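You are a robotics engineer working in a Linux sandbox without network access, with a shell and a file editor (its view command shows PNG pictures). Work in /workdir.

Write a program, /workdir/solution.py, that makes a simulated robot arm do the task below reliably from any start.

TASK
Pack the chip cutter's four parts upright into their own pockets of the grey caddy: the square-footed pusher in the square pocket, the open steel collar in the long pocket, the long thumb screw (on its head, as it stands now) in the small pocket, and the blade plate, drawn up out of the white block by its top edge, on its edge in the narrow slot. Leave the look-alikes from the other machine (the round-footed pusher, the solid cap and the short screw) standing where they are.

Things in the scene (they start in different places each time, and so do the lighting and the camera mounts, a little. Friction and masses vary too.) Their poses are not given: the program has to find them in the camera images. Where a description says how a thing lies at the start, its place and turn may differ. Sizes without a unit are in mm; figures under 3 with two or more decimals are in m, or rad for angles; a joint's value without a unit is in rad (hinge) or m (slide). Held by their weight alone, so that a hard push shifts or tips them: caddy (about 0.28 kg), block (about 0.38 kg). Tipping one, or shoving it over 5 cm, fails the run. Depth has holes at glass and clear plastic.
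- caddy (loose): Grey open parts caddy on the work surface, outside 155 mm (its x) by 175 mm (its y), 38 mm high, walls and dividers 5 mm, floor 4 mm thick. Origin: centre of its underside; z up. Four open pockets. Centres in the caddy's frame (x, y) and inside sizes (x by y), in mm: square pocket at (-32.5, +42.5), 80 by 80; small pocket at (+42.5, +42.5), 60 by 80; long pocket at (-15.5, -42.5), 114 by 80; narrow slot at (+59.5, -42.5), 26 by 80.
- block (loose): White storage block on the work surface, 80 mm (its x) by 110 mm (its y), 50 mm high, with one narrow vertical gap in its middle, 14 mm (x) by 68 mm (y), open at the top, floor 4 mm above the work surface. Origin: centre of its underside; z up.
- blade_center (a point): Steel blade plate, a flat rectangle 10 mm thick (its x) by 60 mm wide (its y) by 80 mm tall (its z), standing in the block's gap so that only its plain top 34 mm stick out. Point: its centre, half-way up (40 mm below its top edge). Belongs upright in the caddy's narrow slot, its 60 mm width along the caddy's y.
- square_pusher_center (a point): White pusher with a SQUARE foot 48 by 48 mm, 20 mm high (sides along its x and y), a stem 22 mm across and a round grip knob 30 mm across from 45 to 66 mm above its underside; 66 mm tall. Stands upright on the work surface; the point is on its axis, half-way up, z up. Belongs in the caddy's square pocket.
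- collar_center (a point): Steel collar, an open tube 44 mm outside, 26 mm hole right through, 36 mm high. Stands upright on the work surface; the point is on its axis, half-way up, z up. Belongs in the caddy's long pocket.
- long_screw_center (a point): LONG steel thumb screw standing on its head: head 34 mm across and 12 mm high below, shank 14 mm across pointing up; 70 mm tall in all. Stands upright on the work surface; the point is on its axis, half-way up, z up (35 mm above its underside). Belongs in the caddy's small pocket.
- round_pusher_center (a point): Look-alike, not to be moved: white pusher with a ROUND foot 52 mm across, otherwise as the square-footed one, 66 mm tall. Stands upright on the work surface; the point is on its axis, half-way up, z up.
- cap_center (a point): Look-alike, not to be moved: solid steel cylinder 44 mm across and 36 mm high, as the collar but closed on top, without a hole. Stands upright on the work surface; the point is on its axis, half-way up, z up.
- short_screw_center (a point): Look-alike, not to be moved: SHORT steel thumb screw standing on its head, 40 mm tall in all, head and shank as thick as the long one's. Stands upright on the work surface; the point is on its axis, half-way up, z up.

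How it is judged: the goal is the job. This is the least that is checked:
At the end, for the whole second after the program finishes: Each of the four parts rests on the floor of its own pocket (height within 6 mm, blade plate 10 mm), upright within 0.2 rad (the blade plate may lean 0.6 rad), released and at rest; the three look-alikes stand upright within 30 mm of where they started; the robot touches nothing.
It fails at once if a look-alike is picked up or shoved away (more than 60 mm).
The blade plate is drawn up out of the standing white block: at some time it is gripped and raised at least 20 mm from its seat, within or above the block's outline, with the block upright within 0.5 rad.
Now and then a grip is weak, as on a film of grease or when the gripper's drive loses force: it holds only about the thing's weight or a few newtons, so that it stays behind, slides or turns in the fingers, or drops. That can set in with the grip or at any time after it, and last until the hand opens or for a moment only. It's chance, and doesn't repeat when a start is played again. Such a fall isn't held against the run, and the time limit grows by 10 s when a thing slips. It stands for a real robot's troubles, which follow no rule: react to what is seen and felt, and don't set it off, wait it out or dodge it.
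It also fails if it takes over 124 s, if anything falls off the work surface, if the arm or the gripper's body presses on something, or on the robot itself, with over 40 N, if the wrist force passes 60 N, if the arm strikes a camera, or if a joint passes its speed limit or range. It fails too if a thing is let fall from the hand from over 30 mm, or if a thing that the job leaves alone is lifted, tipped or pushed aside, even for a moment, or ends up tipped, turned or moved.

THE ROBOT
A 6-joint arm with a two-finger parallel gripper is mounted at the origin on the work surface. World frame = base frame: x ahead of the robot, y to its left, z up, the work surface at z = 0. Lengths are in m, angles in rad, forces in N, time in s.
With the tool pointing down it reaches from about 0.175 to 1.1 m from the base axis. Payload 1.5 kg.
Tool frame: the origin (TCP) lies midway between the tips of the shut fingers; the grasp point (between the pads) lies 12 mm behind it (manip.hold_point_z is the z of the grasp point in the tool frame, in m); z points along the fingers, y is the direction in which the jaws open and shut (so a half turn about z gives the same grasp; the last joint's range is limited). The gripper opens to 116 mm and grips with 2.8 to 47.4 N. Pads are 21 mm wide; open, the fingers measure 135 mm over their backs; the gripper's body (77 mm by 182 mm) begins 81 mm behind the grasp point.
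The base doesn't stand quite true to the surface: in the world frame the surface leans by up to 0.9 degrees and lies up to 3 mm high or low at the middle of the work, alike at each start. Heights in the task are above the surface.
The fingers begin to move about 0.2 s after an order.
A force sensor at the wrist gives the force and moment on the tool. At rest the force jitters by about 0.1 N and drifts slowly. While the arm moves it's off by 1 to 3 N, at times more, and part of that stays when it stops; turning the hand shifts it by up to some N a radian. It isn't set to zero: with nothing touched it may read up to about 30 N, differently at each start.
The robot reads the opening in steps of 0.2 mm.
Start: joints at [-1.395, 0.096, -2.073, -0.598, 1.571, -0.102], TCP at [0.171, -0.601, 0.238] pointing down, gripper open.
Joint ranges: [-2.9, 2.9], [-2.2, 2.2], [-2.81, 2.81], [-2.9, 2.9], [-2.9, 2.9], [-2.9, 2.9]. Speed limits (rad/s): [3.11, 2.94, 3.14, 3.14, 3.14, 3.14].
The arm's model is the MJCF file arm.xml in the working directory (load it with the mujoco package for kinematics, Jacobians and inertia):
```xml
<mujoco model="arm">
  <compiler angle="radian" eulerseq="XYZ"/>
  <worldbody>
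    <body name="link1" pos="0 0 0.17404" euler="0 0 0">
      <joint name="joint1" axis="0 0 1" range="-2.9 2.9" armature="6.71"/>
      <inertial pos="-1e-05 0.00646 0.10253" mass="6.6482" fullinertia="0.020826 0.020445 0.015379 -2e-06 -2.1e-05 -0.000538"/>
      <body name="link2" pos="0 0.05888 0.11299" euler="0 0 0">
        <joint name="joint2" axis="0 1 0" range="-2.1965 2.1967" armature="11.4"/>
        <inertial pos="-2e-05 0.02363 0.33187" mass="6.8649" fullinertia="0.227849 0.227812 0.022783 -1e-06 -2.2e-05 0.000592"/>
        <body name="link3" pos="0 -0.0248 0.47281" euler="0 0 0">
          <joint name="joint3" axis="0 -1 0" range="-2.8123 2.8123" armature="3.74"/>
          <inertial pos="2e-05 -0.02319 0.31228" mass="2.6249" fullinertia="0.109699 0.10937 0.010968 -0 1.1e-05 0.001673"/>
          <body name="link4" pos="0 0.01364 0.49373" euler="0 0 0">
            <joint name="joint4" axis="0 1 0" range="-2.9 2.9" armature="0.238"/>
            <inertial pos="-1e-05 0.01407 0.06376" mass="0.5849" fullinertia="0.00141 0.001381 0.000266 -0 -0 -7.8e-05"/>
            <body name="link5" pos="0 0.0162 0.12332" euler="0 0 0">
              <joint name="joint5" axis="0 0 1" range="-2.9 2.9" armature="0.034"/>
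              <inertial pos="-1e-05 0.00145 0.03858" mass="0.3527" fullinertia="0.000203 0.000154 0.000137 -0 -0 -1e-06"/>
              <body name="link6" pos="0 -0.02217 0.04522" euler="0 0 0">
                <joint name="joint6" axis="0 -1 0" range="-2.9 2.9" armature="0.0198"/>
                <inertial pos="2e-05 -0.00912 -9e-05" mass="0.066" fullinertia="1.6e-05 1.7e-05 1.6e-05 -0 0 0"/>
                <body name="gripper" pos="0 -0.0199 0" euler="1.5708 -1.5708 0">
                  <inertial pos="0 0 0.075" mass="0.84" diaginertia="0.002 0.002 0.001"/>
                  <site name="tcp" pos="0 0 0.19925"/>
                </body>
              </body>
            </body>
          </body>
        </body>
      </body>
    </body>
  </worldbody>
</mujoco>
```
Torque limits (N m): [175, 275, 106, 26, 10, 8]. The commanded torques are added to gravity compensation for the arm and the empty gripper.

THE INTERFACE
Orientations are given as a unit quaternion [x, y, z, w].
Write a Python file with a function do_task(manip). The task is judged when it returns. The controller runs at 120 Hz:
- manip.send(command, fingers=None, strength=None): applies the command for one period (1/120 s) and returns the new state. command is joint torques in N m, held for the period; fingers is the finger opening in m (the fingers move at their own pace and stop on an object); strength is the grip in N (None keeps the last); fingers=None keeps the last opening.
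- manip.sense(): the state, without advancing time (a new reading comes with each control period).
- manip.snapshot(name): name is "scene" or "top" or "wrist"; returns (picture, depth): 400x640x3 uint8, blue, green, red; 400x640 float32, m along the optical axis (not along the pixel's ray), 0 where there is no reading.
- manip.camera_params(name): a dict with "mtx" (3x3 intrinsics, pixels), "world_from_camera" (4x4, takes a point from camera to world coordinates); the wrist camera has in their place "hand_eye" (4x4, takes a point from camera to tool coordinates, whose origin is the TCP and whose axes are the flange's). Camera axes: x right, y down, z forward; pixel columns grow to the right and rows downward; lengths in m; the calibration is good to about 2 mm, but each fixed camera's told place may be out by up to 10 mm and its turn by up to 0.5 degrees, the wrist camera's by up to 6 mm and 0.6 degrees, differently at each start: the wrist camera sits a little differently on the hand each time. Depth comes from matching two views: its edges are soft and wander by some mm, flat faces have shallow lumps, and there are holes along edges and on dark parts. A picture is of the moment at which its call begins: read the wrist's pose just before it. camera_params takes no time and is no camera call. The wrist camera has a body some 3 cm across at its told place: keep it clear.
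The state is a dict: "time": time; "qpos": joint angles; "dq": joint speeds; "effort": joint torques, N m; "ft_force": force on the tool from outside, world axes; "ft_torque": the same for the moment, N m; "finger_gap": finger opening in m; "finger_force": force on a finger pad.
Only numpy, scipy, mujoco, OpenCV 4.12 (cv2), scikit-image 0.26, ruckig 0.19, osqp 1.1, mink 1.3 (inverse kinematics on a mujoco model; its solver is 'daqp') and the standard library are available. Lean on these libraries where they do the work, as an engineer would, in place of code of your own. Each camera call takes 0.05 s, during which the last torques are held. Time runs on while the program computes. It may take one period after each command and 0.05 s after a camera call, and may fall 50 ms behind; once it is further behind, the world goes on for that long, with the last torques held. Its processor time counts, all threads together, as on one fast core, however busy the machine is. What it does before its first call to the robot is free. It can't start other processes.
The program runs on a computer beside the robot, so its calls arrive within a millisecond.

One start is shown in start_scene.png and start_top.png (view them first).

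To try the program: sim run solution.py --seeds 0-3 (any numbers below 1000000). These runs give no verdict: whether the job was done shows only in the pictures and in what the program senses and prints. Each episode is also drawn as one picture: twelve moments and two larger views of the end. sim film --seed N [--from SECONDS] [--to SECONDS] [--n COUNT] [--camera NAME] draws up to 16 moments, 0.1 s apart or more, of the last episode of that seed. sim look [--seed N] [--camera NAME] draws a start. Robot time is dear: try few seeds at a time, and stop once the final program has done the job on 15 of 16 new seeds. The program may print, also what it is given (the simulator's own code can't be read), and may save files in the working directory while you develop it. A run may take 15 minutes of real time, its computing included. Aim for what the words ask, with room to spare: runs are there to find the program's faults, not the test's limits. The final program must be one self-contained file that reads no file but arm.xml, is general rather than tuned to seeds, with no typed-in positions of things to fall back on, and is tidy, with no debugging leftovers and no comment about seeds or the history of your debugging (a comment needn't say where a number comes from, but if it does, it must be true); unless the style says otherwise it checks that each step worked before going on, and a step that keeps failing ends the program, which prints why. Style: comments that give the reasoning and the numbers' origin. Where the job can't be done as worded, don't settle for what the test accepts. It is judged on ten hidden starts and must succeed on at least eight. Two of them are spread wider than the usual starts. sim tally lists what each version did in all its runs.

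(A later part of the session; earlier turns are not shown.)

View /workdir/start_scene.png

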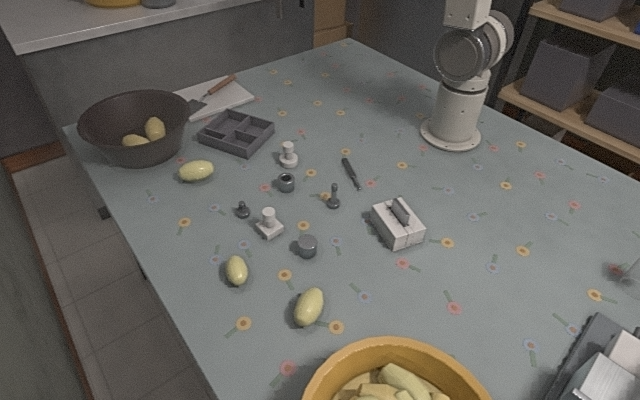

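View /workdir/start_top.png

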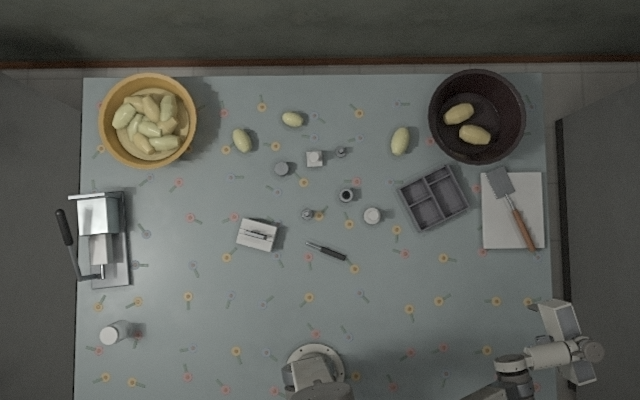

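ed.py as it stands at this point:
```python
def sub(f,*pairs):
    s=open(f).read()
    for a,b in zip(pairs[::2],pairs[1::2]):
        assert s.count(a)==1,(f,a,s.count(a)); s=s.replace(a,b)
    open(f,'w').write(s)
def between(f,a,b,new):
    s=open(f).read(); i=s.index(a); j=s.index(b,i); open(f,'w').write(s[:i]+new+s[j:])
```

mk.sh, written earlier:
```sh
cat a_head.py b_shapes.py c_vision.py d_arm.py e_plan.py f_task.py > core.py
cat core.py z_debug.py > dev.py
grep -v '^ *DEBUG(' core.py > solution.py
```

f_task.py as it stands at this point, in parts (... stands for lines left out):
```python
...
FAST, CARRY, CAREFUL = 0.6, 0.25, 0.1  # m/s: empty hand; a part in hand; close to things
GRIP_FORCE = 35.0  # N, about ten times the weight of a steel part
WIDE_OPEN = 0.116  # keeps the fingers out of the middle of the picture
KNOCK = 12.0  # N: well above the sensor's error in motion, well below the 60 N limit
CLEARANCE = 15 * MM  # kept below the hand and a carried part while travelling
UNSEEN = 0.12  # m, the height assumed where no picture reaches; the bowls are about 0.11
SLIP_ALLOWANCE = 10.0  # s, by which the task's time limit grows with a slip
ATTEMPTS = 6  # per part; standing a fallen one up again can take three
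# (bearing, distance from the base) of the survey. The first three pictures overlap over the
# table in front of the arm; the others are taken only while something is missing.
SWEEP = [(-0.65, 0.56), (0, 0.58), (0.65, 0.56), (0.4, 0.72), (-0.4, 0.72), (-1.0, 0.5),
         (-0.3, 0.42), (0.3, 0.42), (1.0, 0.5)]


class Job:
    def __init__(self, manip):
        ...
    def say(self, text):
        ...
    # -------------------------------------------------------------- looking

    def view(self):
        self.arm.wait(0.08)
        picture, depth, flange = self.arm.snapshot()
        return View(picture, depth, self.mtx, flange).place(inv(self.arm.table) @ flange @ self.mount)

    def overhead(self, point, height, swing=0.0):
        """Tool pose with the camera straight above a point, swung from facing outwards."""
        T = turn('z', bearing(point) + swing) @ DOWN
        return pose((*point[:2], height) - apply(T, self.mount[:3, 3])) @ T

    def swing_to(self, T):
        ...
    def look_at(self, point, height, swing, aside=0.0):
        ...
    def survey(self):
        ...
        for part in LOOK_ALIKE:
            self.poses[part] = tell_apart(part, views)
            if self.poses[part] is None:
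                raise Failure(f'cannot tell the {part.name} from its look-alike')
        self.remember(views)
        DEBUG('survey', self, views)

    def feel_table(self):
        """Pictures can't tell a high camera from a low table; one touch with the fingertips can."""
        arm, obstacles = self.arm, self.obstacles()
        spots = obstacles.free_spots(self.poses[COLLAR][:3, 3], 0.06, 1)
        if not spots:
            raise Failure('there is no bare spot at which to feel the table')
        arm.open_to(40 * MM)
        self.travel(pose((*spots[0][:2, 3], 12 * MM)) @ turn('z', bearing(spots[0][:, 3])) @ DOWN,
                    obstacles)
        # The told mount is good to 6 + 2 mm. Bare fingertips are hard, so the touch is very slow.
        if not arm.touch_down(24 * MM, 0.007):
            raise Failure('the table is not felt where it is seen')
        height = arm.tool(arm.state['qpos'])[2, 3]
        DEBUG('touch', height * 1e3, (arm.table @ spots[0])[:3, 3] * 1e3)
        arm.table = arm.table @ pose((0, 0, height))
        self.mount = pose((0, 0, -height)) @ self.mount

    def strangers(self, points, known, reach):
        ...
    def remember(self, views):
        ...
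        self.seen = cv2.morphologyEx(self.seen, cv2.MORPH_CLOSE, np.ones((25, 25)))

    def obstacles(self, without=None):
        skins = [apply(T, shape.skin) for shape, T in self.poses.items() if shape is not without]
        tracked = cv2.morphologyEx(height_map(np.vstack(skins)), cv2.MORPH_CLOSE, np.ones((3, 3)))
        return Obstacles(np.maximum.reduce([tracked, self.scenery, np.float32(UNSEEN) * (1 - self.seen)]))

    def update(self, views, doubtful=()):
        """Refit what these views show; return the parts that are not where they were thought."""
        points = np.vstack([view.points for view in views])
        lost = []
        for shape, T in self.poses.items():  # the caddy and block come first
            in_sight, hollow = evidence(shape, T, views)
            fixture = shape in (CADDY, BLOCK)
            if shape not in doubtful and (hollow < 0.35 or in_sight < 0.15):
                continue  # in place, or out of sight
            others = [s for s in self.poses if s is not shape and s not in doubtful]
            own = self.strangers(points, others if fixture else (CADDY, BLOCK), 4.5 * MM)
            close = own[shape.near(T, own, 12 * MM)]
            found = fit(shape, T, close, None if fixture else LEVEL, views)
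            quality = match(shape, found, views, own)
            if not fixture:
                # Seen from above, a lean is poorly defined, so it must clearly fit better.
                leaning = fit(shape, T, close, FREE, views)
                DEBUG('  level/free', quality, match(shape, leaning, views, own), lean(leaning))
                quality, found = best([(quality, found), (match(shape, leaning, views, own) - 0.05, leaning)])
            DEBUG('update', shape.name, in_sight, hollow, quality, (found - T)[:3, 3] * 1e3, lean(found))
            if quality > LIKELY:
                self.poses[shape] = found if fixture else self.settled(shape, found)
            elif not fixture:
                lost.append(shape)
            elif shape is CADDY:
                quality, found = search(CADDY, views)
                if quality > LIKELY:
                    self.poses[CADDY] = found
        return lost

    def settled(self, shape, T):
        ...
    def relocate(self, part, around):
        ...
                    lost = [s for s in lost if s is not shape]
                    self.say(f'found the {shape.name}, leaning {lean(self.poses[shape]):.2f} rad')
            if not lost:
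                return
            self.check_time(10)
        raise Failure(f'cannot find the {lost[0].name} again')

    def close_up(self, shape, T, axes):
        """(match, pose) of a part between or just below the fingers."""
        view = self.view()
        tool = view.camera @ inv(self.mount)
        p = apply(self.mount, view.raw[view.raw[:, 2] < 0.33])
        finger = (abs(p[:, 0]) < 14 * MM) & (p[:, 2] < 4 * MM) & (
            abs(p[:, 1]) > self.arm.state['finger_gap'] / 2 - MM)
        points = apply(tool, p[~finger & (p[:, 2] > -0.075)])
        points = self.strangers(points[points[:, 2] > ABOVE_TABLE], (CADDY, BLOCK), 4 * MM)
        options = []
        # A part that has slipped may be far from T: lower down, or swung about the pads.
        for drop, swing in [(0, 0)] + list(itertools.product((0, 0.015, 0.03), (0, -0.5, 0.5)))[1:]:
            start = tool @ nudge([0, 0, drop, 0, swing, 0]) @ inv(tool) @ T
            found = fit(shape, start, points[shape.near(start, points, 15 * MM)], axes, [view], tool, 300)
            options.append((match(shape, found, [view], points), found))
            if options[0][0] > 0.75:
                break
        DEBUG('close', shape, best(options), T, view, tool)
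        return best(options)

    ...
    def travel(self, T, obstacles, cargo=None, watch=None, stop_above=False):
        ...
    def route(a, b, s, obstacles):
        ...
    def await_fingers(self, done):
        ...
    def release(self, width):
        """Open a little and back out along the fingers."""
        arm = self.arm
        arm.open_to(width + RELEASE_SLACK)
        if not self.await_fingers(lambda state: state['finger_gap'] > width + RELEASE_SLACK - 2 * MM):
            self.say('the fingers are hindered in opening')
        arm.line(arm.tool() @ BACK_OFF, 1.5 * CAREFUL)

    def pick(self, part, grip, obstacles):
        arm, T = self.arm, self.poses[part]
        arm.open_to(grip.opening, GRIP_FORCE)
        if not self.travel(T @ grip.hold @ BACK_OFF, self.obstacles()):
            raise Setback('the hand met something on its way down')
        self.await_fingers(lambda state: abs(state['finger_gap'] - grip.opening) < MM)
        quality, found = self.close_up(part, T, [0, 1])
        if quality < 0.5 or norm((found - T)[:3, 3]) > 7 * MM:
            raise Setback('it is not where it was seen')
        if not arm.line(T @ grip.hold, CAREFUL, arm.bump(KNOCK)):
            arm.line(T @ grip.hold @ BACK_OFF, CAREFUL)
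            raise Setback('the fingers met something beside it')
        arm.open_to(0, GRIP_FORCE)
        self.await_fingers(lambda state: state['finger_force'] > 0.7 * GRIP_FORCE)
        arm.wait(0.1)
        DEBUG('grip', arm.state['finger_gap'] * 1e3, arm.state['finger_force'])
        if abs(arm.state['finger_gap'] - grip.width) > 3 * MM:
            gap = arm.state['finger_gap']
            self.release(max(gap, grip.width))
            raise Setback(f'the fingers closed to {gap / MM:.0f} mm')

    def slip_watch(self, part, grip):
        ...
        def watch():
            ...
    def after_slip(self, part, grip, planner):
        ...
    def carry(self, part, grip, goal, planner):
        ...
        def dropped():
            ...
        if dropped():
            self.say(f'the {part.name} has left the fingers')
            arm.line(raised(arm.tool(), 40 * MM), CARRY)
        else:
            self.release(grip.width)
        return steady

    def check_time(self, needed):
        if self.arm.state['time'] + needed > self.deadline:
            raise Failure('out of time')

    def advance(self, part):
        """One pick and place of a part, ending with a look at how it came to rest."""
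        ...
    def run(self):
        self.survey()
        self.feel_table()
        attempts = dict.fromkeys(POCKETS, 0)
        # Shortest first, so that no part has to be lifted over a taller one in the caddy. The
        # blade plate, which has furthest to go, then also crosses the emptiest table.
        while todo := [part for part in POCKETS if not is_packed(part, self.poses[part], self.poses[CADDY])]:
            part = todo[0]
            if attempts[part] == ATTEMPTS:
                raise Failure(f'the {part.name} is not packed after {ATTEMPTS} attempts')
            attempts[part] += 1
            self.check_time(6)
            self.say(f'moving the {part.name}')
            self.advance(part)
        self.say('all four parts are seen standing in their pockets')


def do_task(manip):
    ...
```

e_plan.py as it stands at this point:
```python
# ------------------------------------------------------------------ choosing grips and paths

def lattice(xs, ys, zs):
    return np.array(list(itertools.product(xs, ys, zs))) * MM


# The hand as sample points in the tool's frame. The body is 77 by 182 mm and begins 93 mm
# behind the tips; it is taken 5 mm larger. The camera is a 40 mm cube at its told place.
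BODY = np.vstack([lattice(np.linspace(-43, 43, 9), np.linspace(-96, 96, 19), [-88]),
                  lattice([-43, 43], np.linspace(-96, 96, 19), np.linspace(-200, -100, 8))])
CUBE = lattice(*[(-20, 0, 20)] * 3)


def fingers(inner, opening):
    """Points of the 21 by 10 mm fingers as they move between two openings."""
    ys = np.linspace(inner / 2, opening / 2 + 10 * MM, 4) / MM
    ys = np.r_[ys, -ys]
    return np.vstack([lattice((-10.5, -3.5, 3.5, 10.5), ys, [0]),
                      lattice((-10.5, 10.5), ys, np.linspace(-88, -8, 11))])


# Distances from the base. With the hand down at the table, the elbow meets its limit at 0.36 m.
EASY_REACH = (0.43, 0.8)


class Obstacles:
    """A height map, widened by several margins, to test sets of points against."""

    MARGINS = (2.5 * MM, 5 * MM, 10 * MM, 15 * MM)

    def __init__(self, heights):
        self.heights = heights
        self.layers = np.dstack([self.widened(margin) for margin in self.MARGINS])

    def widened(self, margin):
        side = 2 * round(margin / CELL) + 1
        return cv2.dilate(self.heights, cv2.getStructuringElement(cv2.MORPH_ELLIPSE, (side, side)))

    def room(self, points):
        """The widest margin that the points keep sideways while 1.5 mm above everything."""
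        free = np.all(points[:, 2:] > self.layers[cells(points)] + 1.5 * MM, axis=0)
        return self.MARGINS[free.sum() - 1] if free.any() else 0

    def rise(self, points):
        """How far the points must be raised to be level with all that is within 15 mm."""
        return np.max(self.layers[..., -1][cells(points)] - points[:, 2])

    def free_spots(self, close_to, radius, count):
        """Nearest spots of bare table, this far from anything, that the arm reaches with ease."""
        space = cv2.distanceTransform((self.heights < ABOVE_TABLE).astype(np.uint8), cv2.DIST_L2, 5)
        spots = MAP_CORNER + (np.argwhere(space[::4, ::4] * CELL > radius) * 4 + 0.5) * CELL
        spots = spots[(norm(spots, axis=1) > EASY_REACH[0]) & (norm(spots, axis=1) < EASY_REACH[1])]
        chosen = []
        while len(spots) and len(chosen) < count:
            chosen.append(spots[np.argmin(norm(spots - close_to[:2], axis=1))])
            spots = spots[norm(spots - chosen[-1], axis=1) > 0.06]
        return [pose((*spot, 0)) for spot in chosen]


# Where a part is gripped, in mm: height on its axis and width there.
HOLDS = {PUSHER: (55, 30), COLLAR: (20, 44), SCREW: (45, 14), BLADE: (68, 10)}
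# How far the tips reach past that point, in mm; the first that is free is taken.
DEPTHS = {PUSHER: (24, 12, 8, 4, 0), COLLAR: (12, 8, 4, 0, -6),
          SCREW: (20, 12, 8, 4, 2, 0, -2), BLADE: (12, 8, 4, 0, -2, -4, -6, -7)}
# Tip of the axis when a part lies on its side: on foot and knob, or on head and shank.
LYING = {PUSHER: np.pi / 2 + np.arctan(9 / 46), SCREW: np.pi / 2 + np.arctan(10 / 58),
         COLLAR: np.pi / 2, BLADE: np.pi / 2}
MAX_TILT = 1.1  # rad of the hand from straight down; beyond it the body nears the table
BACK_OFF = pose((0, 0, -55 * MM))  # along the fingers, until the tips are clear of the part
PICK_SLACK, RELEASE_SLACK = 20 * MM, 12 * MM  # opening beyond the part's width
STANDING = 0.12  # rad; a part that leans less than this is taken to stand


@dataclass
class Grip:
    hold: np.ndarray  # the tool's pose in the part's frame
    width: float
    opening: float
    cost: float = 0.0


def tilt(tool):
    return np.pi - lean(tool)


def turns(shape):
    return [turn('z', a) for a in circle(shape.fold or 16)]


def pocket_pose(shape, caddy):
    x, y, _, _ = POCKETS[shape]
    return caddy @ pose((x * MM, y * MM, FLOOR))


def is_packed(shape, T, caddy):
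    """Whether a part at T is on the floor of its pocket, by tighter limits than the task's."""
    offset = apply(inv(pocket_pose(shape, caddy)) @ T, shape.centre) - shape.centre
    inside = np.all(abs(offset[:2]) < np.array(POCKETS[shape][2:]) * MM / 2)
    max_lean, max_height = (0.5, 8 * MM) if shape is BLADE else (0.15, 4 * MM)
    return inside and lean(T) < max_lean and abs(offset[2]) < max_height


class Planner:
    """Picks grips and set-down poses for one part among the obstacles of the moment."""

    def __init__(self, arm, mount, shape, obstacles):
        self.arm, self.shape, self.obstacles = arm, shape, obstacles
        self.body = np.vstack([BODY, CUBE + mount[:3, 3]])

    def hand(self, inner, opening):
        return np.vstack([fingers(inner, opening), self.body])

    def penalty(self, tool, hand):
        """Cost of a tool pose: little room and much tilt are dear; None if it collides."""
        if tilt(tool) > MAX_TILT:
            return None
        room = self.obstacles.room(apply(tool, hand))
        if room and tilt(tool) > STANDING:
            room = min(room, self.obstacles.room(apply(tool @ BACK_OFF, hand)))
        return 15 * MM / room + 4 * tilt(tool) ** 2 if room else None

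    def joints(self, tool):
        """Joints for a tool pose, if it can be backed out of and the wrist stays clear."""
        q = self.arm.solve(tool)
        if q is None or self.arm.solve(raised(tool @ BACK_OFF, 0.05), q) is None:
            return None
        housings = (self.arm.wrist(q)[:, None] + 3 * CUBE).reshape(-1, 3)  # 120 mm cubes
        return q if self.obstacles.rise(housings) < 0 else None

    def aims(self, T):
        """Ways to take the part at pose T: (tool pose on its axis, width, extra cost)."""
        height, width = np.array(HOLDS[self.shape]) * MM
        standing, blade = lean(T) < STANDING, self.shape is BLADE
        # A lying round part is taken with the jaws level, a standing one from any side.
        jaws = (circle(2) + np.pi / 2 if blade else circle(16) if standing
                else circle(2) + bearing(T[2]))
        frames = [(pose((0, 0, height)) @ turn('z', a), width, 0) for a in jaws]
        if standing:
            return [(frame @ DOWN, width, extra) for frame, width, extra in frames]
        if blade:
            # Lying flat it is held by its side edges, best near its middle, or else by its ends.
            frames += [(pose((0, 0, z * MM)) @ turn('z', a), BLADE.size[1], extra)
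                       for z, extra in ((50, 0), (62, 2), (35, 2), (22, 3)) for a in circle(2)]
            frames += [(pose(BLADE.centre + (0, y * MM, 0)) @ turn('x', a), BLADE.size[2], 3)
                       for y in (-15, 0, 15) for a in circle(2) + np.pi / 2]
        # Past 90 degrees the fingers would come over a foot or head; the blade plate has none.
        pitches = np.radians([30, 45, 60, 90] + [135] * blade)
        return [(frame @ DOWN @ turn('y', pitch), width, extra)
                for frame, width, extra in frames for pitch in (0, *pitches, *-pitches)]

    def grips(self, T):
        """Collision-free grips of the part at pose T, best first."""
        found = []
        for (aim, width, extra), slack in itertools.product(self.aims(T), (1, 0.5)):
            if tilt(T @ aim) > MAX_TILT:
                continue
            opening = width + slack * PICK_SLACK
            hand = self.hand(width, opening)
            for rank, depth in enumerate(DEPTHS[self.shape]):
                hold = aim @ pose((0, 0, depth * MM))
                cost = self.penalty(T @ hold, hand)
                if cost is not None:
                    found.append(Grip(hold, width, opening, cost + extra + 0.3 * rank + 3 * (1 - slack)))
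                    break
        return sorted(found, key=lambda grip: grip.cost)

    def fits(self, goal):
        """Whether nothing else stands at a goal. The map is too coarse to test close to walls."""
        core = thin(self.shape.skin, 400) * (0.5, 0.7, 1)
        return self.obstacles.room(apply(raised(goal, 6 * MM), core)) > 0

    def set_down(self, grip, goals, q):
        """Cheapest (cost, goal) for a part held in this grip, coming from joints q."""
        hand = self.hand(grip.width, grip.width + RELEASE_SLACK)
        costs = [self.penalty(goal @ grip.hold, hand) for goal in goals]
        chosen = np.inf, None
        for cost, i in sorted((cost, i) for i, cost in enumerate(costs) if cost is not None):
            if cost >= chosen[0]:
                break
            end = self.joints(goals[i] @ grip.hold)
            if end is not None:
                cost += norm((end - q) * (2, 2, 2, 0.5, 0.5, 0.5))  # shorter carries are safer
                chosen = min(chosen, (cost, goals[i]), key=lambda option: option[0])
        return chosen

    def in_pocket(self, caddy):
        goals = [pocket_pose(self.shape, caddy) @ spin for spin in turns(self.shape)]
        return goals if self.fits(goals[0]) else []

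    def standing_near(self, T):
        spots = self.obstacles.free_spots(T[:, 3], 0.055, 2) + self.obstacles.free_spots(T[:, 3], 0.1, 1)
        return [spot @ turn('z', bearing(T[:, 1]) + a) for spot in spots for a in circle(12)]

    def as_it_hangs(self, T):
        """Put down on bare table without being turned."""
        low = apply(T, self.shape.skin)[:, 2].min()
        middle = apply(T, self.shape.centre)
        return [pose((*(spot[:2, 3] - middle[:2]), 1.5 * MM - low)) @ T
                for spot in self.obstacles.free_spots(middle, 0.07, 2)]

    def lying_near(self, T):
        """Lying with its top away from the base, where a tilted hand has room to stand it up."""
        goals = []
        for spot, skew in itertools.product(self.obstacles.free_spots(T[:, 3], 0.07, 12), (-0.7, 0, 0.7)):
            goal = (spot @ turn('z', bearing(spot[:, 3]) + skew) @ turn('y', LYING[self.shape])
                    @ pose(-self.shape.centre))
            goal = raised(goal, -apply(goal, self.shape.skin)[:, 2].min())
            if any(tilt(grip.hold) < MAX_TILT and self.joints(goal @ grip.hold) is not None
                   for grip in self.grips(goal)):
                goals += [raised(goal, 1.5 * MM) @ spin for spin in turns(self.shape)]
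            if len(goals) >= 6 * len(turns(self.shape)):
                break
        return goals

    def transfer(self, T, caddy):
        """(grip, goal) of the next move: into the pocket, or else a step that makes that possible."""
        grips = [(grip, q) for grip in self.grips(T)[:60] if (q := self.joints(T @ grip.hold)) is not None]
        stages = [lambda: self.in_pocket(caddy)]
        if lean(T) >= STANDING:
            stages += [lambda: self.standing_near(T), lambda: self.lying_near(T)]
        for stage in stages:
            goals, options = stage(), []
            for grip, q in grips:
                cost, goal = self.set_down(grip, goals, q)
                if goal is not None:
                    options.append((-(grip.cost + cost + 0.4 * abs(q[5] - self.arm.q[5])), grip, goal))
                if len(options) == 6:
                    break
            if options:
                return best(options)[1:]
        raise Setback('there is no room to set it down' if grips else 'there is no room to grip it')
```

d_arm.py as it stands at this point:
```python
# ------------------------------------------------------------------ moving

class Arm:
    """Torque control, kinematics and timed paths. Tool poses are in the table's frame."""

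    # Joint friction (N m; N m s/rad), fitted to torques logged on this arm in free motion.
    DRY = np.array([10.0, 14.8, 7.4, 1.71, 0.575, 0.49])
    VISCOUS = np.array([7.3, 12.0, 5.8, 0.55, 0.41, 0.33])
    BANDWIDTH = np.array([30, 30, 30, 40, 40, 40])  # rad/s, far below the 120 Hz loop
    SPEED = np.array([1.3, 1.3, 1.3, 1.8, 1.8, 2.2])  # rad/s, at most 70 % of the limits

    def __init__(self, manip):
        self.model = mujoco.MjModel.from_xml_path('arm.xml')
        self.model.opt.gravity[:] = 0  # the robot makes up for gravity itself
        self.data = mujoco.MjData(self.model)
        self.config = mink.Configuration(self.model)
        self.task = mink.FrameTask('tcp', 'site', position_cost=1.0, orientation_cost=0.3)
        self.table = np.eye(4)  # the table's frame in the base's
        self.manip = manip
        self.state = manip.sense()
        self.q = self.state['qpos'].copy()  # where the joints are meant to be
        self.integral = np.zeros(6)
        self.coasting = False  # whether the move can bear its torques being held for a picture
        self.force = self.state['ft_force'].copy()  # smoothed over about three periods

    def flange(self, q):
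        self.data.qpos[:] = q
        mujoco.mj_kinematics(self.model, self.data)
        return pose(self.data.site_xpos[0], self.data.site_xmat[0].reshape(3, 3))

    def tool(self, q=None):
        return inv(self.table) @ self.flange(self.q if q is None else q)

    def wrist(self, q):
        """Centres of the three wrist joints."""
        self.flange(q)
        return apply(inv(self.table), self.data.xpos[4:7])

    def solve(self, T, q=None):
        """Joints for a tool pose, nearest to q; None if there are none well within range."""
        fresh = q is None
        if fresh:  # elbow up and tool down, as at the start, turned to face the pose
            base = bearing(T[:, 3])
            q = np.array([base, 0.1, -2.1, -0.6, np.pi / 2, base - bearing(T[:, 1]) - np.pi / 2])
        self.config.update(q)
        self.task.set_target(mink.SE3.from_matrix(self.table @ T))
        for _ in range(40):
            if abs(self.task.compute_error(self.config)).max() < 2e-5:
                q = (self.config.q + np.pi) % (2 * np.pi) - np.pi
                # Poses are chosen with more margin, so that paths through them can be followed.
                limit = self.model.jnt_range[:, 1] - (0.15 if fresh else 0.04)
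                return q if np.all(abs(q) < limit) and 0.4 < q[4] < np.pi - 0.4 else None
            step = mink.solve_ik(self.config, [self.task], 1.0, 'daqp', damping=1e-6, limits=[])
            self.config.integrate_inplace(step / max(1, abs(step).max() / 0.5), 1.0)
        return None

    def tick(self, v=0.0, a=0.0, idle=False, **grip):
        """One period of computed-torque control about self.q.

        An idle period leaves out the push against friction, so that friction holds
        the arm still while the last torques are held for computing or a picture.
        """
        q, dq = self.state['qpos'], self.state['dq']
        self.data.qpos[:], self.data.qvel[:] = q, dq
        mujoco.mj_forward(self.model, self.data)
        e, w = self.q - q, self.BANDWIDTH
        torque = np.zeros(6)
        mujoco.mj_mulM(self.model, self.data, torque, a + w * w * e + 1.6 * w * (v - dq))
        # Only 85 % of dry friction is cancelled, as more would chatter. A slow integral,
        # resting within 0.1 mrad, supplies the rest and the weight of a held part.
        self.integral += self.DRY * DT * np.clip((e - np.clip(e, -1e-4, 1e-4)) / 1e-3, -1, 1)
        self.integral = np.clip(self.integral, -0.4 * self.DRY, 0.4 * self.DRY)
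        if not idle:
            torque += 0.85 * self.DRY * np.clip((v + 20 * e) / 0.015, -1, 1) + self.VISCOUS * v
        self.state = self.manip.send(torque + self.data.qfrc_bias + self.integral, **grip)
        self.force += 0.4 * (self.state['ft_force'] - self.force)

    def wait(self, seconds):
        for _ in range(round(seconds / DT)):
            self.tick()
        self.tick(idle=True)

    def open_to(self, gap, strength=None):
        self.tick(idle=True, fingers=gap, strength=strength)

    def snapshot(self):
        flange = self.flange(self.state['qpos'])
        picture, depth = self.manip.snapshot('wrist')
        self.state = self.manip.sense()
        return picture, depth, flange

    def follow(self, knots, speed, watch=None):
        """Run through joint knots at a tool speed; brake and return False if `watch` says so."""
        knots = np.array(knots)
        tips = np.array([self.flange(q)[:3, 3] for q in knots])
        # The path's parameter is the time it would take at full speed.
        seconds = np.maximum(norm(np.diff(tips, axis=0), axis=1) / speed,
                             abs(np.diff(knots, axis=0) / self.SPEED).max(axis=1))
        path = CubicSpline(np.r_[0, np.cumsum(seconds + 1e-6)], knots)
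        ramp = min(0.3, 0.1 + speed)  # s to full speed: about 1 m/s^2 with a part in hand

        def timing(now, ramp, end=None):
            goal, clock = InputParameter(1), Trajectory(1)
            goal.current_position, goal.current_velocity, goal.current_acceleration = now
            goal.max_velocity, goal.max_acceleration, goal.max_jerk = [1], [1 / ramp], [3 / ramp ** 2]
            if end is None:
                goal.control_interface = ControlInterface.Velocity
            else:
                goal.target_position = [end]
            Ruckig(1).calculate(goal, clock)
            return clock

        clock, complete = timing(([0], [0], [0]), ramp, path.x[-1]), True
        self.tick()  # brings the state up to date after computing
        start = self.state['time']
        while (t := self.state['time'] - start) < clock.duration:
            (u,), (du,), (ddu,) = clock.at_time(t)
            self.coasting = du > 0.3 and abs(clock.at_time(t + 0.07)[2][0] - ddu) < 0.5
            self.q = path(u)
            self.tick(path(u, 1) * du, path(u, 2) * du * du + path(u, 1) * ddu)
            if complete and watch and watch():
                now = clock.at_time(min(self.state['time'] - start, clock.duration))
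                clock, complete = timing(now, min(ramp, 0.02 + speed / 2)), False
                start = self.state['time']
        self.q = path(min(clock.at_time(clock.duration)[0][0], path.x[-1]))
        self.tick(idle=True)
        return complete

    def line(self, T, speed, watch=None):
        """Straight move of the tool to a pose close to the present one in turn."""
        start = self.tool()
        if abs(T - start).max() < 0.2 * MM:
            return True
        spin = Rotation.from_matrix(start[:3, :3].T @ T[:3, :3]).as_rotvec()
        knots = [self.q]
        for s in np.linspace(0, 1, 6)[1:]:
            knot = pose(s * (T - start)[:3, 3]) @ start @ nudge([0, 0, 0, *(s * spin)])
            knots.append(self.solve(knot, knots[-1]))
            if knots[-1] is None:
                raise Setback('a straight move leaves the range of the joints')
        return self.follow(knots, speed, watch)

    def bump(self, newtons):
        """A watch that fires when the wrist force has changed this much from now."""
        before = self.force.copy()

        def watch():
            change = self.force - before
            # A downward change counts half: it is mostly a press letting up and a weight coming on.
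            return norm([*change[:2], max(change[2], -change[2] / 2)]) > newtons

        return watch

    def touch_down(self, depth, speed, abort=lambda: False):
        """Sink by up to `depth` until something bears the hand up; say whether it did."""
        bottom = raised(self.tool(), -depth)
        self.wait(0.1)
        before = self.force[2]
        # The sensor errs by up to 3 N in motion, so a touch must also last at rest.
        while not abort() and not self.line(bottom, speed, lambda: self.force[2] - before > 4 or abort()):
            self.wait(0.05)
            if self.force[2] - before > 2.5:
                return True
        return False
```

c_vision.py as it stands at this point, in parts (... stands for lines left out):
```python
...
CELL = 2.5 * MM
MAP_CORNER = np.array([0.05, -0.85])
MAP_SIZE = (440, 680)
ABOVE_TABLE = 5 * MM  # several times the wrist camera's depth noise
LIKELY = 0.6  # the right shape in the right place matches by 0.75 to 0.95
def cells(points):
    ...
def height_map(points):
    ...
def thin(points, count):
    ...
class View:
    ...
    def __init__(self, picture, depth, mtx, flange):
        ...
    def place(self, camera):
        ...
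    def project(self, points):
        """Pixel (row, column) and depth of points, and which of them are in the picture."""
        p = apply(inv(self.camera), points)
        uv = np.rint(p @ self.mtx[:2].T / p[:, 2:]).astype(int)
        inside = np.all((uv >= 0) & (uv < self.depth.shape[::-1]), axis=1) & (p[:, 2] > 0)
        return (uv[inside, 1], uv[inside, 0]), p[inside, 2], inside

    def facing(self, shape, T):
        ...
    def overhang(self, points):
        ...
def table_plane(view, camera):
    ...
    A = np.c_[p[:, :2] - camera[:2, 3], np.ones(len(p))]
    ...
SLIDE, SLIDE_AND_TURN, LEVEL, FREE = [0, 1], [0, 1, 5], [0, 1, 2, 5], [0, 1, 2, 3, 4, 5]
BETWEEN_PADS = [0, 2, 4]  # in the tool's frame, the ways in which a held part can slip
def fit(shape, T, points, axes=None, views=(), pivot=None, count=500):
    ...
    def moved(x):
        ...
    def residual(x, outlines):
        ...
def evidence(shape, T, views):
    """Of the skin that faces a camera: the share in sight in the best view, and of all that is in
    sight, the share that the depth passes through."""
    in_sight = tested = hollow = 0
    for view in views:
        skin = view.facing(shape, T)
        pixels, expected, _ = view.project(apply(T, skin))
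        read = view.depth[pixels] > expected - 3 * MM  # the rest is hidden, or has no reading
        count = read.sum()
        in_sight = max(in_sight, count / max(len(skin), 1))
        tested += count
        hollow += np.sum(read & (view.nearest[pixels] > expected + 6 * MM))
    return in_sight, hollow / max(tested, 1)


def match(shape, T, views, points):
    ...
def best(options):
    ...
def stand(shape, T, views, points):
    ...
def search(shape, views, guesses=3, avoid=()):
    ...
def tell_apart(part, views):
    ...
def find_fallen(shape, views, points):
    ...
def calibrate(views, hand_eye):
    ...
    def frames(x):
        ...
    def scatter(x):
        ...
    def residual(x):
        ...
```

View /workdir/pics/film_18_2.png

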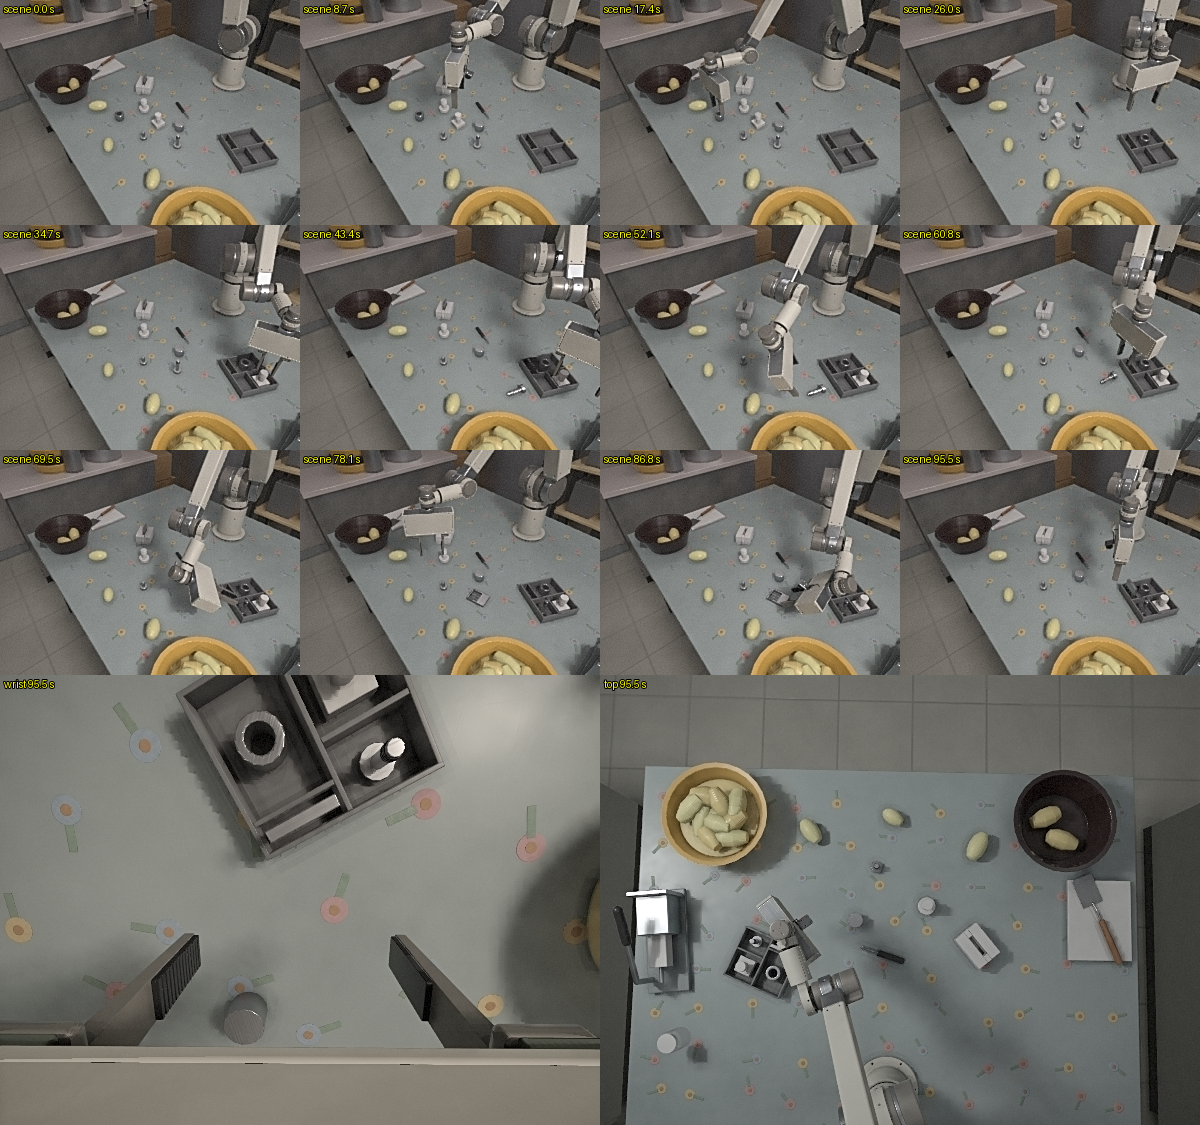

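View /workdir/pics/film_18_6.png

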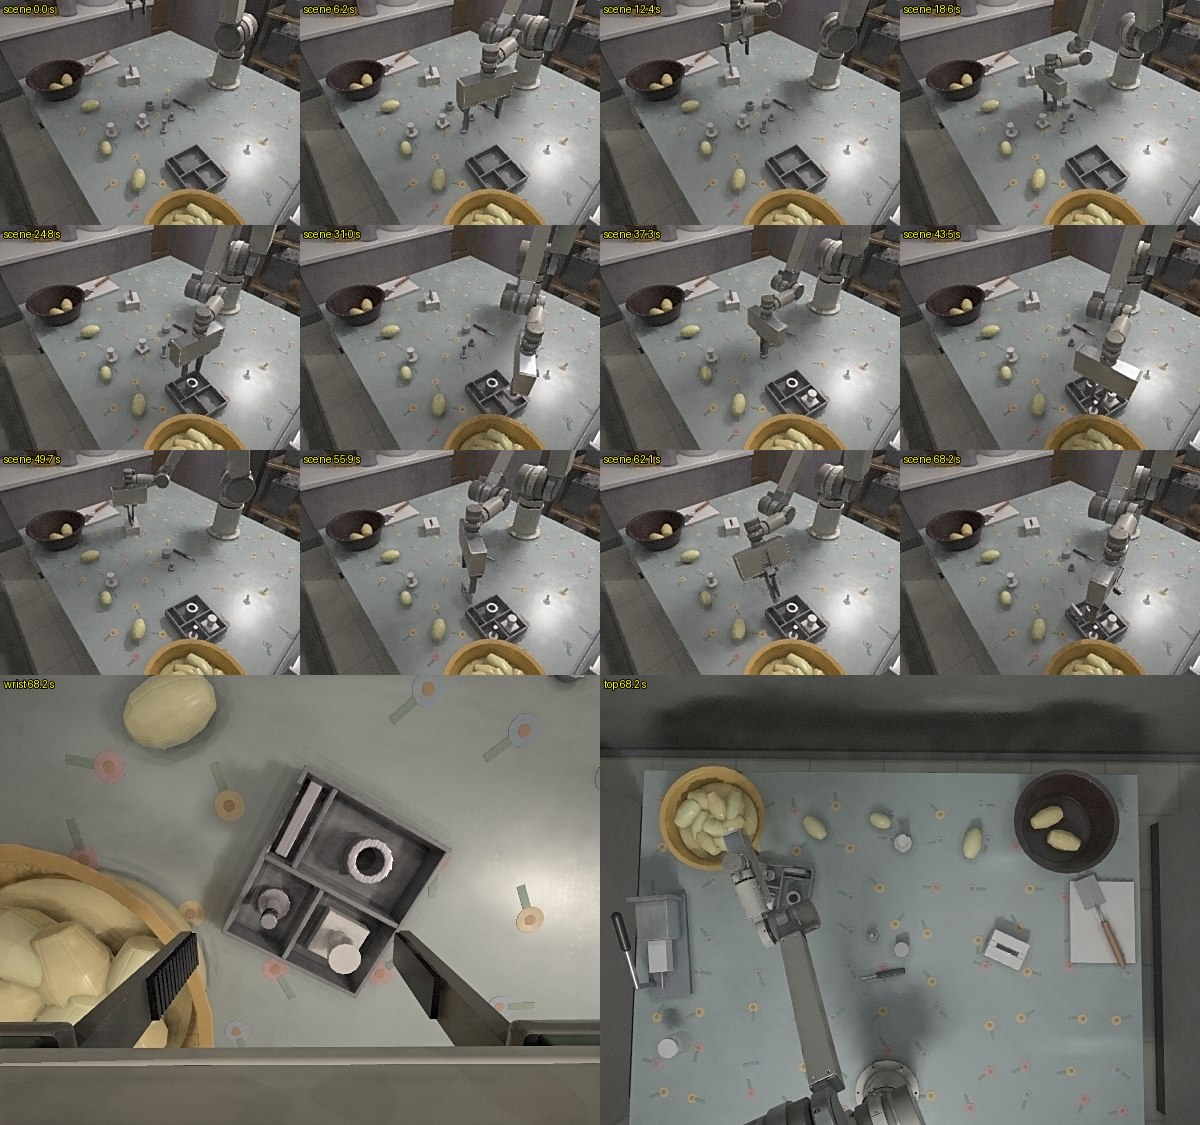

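```bash
cd /workdir; python - <<'E'
from ed import *
between('f_task.py',"    def overhead(","    def feel_table",'''    def viewpoint(self, point, height, swing, aside=0.0):
        """Tool pose with the camera above a point, or so far aside along the picture's wide axis.

        `swing` turns the hand from facing outwards. Near the base it moves out until within reach.
        """
        T = turn('z', bearing(point) + swing) @ DOWN
        T = pose((*point[:2], height) - apply(T, self.mount[:3, 3])) @ T @ pose((0, aside, 0))
        for _ in range(10):
            if self.arm.solve(T) is not None:
                return T
            T[:2, 3] *= 1 + 0.03 / norm(T[:2, 3])
        raise Failure('a viewpoint is out of reach')

    def survey_view(self, T):
        """A view from high above everything, so reached without a map."""
        self.arm.follow([self.arm.q, self.arm.solve(T)], FAST)
        return self.view()

    def look_at(self, *where):
        self.arm.open_to(WIDE_OPEN)
        self.travel(self.viewpoint(*where), self.obstacles())
        return self.view()

    def sweep(self):
        """Views over the table, and the rough place of each thing."""
        views, rough = [], {}
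        for angle, distance in SWEEP:
            # Tipped outwards a little, as the camera looks back at the fingers.
            view = self.survey_view(turn('z', angle) @ pose((distance, 0, 0.27)) @ DOWN @ turn('y', 0.12))
            views.append(view.place(table_plane(view, view.camera)[1]))
            missing = []
            for shape in [CADDY, BLOCK, *SMALL]:
                # One picture at a time: until the camera is calibrated they don't line up.
                quality, T = search(shape, [view], guesses=1)
                if quality > LIKELY:
                    rough[shape] = best([rough.get(shape, (0, None)), (evidence(shape, T, [view])[0], T)])
                elif shape not in rough:
                    missing.append(shape.name)
            if len(views) >= 3 and not missing:
                return views, {shape: T[:3, 3] for shape, (_, T) in rough.items()}
        raise Failure('cannot find the ' + ', '.join(missing))

    def confirm(self, shape, views, rough):
        """Exact pose of a thing from all views; while there is doubt, more are taken."""
        for swing in (0.0, 1.2, -1.2, None):
            if shape in LOOK_ALIKE:
                T = tell_apart(shape, views)
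            else:
                quality, T = search(shape, views)
                T = T if quality > LIKELY else None
            if T is not None:
                return T
            if swing is not None:
                views.append(self.survey_view(self.viewpoint(rough[shape], 0.35, swing)))
        raise Failure(f'cannot make sure of the {shape.name}')

    def survey(self):
        """Find all things, and calibrate the camera against them."""
        views, rough = self.sweep()
        # Closer looks from left to right; opposite swings of the hand expose the mount's error.
        small = np.array([rough[shape] for shape in SMALL])
        middle = (small.min(0) + small.max(0)) / 2
        left, right = sorted((rough[CADDY], rough[BLOCK]), key=lambda p: -p[1])
        for where in (left, 0.35, 0.8), (middle, 0.38, 1.6), (middle, 0.38, -1.6), (right, 0.35, -0.8):
            views.append(self.survey_view(self.viewpoint(*where)))
        self.mount, self.arm.table = calibrate(views, self.mount)
        for view in views:
            view.place(inv(self.arm.table) @ view.flange @ self.mount)
        for shape in (CADDY, BLOCK, *LOOK_ALIKE):
            self.poses[shape] = self.confirm(shape, views, rough)

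        points = np.vstack([view.points for view in views])
        seat = raised(self.poses[BLOCK], FLOOR)
        above_block = points[BLADE.near(seat, points, 10 * MM) & (points[:, 2] > BLOCK.deck + 8 * MM)]
        if len(above_block) < 30:
            raise Failure('the blade plate is not in its block')
        # It may lean in the gap, so it is gripped on the gap's centre line, where it will be upright.
        self.poses[BLADE] = fit(BLADE, seat, above_block, [1], views)
        self.remember(views)
        DEBUG('survey', self, views)

''')
between('f_task.py',"    def update(","    def close_up",'''    def update(self, views, doubtful):
        """Refit what these views show; return the parts that are not where they were thought.

        `doubtful` parts may have moved, so they count as lost unless they are seen.
        """
        points = np.vstack([view.points for view in views])
        for shape in (CADDY, BLOCK):  # a falling part may have shifted them
            if evidence(shape, self.poses[shape], views)[0] > WELL_SEEN:
                own = self.strangers(points, POCKETS, 3 * MM)
                quality, T = stand(shape, self.poses[shape], views, own)
                if quality < LIKELY:
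                    quality, T = search(shape, views)
                DEBUG('update', shape.name, 0, 0, quality, (T - self.poses[shape])[:3, 3] * 1e3)
                if quality > LIKELY and evidence(shape, T, views)[0] > WELL_SEEN:
                    self.poses[shape] = T

        points = self.strangers(points, (CADDY, BLOCK), 4.5 * MM)  # depth edges wander this far
        lost = []
        for part in POCKETS:
            T = self.poses[part]
            if part not in doubtful and (evidence(part, T, views)[0] < WELL_SEEN
                                         or match(part, T, views, points) > LIKELY):
                continue
            close = points[part.near(T, points, 12 * MM)]
            # Seen from above, a lean is poorly defined, so a new lean must fit clearly better.
            fits = [(fit(part, T, close, axes, views), bias) for axes, bias in ((LEVEL, 0), (FREE, 0.05))]
            quality, found = best((match(part, found, views, points) - bias, found) for found, bias in fits)
            DEBUG('update', part.name, *evidence(part, T, views), quality, (found - T)[:3, 3] * 1e3, lean(found))
            if quality > LIKELY:
                self.poses[part] = settled(part, found)
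            else:
                lost.append(part)
        return lost

    def relocate(self, part):
        """Look for a part that slipped or is missing, and for any that it knocked over."""
        lost, start = [part], self.poses[part][:3, 3]
        wider = [turn('z', b)[:3, 0] * r for b, r in sorted(SWEEP, key=lambda s: abs(s[0] - bearing(start)))]
        for point, height in [(None, 0.33), (None, 0.42)] + [(p, 0.45) for p in wider[:4]]:
            self.check_time()
            point = apply(self.poses[lost[0]], lost[0].centre) if point is None else point
            # Upright faces show from 25 degrees aside; two such views cover every way it can lie.
            first = 0.8 if self.arm.q[5] < 0 else -0.8
            views = [self.look_at(point, height, swing, 0.45 * height * np.sign(swing))
                     for swing in (first, -first)]
            lost = self.update(views, lost)
            points = np.vstack([view.points for view in views])
            points = points[points[:, 2] > Obstacles(self.scenery).widened(5 * MM)[cells(points)] + 4 * MM]
            for shape in list(lost):
                unexplained = self.strangers(points, [s for s in self.poses if s not in lost], 4 * MM)
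                quality, T = find_fallen(shape, views, unexplained)
                DEBUG('fallen', self, shape, quality, T, views, unexplained)
                if quality > LIKELY:
                    self.poses[shape] = settled(shape, T)
                    lost.remove(shape)
                    self.say(f'found the {shape.name}, leaning {lean(self.poses[shape]):.2f} rad')
            if not lost:
                return
        raise Failure(f'cannot find the {lost[0].name} again')

''')
between('f_task.py',"    def check_time","    def run(",'''    def check_time(self):
        if self.arm.state['time'] > self.deadline - 5:  # no step is shorter than that
            raise Failure('out of time')

    def advance(self, part):
        """One pick and place of a part, ending with a look at how it came to rest."""
        arm = self.arm
        try:
            planner = Planner(arm, self.mount, part, self.obstacles(without=part))
            grip, goal = planner.transfer(self.poses[part], self.poses[CADDY])
            DEBUG('plan', part, grip, goal, self)
            self.pick(part, grip)
            if self.carry(part, grip, goal, planner):
                centre = self.poses[CADDY] if is_packed(part, goal, self.poses[CADDY]) else goal
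                view = self.look_at(centre[:3, 3], 0.35, np.clip(-arm.q[5], -1.6, 1.6))
                lost = self.update([view], [part])
                if not lost and norm(apply(self.poses[part], part.centre) - apply(goal, part.centre)) < 7 * MM:
                    return
                part = lost[0] if lost and part not in lost else part
        except Setback as setback:
            if arm.state['finger_force'] > GRIP_FORCE / 2:
                raise Failure(f'stuck with the {part.name} in hand: {setback}') from setback
            self.say(f'{part.name}: {setback}')
        self.relocate(part)

''')
sub('f_task.py',"self.check_time(6)","self.check_time()","def pick(self, part, grip, obstacles)","def pick(self, part, grip)",
"ATTEMPTS = 6","WELL_SEEN = 0.4  # share of a thing that must be in sight for a view to judge it\nATTEMPTS = 6")
sub('e_plan.py',"def is_packed(",'''def settled(shape, T):
    """A fitted pose, made exactly upright if it is so within the fit's noise."""
    if shape is COLLAR and T[2, 2] < -0.5:  # it is alike at both ends
        T = T @ pose(2 * shape.centre) @ DOWN
    if lean(T) > STANDING:
        return T
    return pose(apply(T, shape.centre) - shape.centre) @ turn('z', bearing(T[:, 0]))


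def is_packed(''',"SCREW: (20, 12, 8, 4, 2, 0, -2)","SCREW: (20, 12, 8, 4, 2, 0)")
sub('d_arm.py',"(0.15 if fresh else 0.04)","(self.MARGIN if fresh else 0.04)","""

    def __init__(self, manip):""","""
    MARGIN = np.array([0.15, 0.15, 0.06, 0.15, 0.15, 0.15])  # rad; the elbow's costs most reach

    def __init__(self, manip):""")
sub('c_vision.py','''"""Pixel (row, column) and depth of points, and which of them are in the picture."""''','''"""Pixel (row, column) and depth of those points that are in the picture."""''',", p[inside, 2], inside",", p[inside, 2]","pixels, expected, _ =","pixels, expected =")
E
sh mk.sh; (cat dev.py z_inject.py; echo "_DROP={'collar':.11,'square-footed pusher':.09,'blade plate':.08}") > inj.py; sim run inj.py --seeds 7-9
```

```text
seed 7: ran (78.9 s, 5.92 s of it while the program computed)
  peaks (forces smoothed over 0.04 s; joint_speed as a share of its limit): {'wrist_N': 23.23, 'joint_speed': 0.7}
  printed:
       [10.6] calib [ -0.1    2.32   5.33  -4.14   5.93  -3.15 -12.54  -4.52] 23 6 [0.2  0.63 1.32]
       [16.1] touch -1.17 [ 501.24 -158.72    1.1 ]
      16.1 s  moving the collar
       [16.1] plan collar cost 1.0 open 64.0 hold [ 0. -0.  8.] tilts 0.0 0.0 goal [ 412.06 -400.48    4.  ] 0.0
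       [18.8] grip 42.75 35.0
       [19.5] watch False 42.75 12.72
      19.6 s  the collar slips
       [21.4] down True [ 0.9  -0.3   4.53] [ 1.09 -6.18 16.2 ]
      25.0 s  moving the collar
       [25.0] plan collar cost 1.0 open 64.0 hold [ 0. -0.  8.] tilts 0.0 0.0 goal [ 411.81 -400.      4.  ] 0.0
       [28.1] grip 42.52 35.0
       [31.8] down True [ 0.48 -0.18 -0.52] [ 0.89 -5.68 12.61]
      33.7 s  moving the square-footed pusher
       [33.7] plan square-footed pusher cost 1.0 open 50.0 hold [ 0. -0. 31.] tilts 0.0 0.0 goal [ 418.17 -313.91    4.  ] 0.0
       [36.1] grip 28.8 35.0
       INJECT 37.975
       [38.2] watch False 29.02 14.69
      38.4 s  the square-footed pusher slips
       [38.5] close square-footed pusher 0.79 [ 1.35 -0.   17.75] [ 0.01 -0.    0.  ]
       [41.6] down True [ 1.17 -0.56  2.36] [ 1.26 -2.88 16.57]
      45.1 s  moving the long screw
       [45.1] plan long screw cost 1.0 open 34.0 hold [ 0. -0. 25.] tilts 0.0 0.0 goal [ 490.5  -333.94    4.  ] 0.0
       [47.9] grip 13.28 35.0
       [52.0] down True [ 0.3  -0.09 -0.22] [-0.29 -5.37 12.4 ]
      54.2 s  moving the blade plate
       [54.2] plan blade plate cost 1.0 open 30.0 hold [ 0. -0. 56.] tilts 0.0 0.0 goal [ 484.05 -420.35    4.  ] 0.0
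       [57.6] grip 9.9 34.92
       INJECT 62.075
       [62.3] watch False 9.9 10.43
      62.5 s  the blade plate slips
       [62.6] close blade plate 0.16 [ 38.02  -0.   -17.15] [-0.88  0.    0.53]
       [62.9] watch False 0.45 0.0
      62.9 s  the blade plate slips
       [63.0] down False [  22.77 -830.26   61.26] [ 1.59 -7.29  0.59]
      63.0 s  the blade plate has left the fingers
       [67.1] update blade plate 0.98 1.0 0.0 [0. 0. 0.] 0.0
       [67.1] fallen blade plate 0.95 38115 [[-0.48 -0.68  0.55] [ 0.49 -0.39  0.03]]
      67.1 s  found the blade plate, leaning 0.99 rad
      67.1 s  moving the blade plate
       [67.1] plan blade plate cost 3.42 open 20.0 hold [ 0.    8.49 59.51] tilts 0.48 0.79 goal [ 483.   -422.49    4.  ] 0.0
       [71.4] grip 9.9 34.96
       [74.8] down True [ 0.22 -0.12 -0.86] [ 3.01 -5.27  6.89]
      77.2 s  all four parts are seen standing in their pockets
    data/run_15765.pkl
seed 8: ran (36.17 s, 4.62 s of it while the program computed)
  peaks (forces smoothed over 0.04 s; joint_speed as a share of its limit): {'wrist_N': 28.95, 'joint_speed': 0.7}
  printed:
       [10.3] calib [  1.83   2.28   1.48  -3.96  -6.3   -3.43 -12.45  -4.68] 27 6 [0.41 0.97 1.84]
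       [15.8] touch -0.96 [ 491.24 -138.72    0.6 ]
      15.8 s  moving the collar
       [15.8] plan collar cost 1.0 open 64.0 hold [ 0. -0.  8.] tilts 0.0 0.0 goal [535.72 218.58   4.  ] 0.0
       [18.4] grip 42.75 35.0
       INJECT 20.4583
       [20.7] watch False 42.75 16.25
      20.9 s  the collar slips
       [21.0] close collar 0.16 [-2.16  0.   80.97] [0.23 0.   0.03]
       [21.2] down False [ 0.14 -0.07 79.66] [0.6  1.46 6.6 ]
      21.2 s  the collar has left the fingers
       [24.4] update collar 1.0 1.0 0.0 [0. 0. 0.] 0.0
       [24.4] fallen collar 0.99 17755 [[-0.97 -0.25 -0.  ] [ 0.56  0.25  0.03]]
      24.4 s  found the collar, leaning 1.57 rad
      24.4 s  moving the collar
      24.4 s  collar: there is no room to grip it
      27.0 s  moving the collar
      27.0 s  collar: there is no room to grip it
      28.9 s  moving the collar
      28.9 s  collar: there is no room to grip it
      30.7 s  moving the collar
      30.7 s  collar: there is no room to grip it
      32.6 s  moving the collar
      32.6 s  collar: there is no room to grip it
      34.5 s  giving up: the collar is not packed after 6 attempts
    data/run_02051.pkl
seed 9: ran (36.7 s, 4.72 s of it while the program computed)
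  peaks (forces smoothed over 0.04 s; joint_speed as a share of its limit): {'wrist_N': 24.27, 'joint_speed': 0.7}
  printed:
       [10.4] calib [  0.17  -2.    -6.11  -2.17  -1.17  -0.42 -12.57  -4.74] 24 6 [0.36 1.14 1.85]
       [16.3] touch -4.02 [541.24 -48.73   2.76]
      16.3 s  moving the collar
       [16.3] plan collar cost 1.0 open 64.0 hold [ 0. -0.  8.] tilts 0.0 0.0 goal [ 529.99 -364.64    4.  ] 0.0
       [18.9] grip 42.98 35.0
       INJECT 20.9333
       [21.1] watch False 42.75 4.6
      21.4 s  the collar slips
       [21.5] close collar 0.25 [-34.44   0.    63.98] [ 0.92 -0.    0.62]
       [21.7] down False [ 0.03 -0.05 53.17] [-3.92 -2.6  -5.54]
      21.7 s  the collar has left the fingers
       [24.9] update collar 1.0 1.0 0.0 [-20.24  -4.29 -85.37] 0.0
       [24.9] fallen collar 0.99 12146 [[ 0.99 -0.15  0.  ] [ 0.48 -0.37  0.02]]
      24.9 s  found the collar, leaning 1.57 rad
      24.9 s  moving the collar
      24.9 s  collar: there is no room to grip it
      27.5 s  moving the collar
      27.5 s  collar: there is no room to grip it
      29.4 s  moving the collar
      29.4 s  collar: there is no room to grip it
      31.3 s  moving the collar
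      31.3 s  collar: there is no room to grip it
      33.2 s  moving the collar
      33.2 s  collar: there is no room to grip it
      35.1 s  giving up: the collar is not packed after 6 attempts
    data/run_40619.pkl
seed 7 drawn, picture: /workdir/pics/film_21_7.png
seed 8 drawn, picture: /workdir/pics/film_21_8.png
seed 9 drawn, picture: /workdir/pics/film_21_9.png
3 run
```

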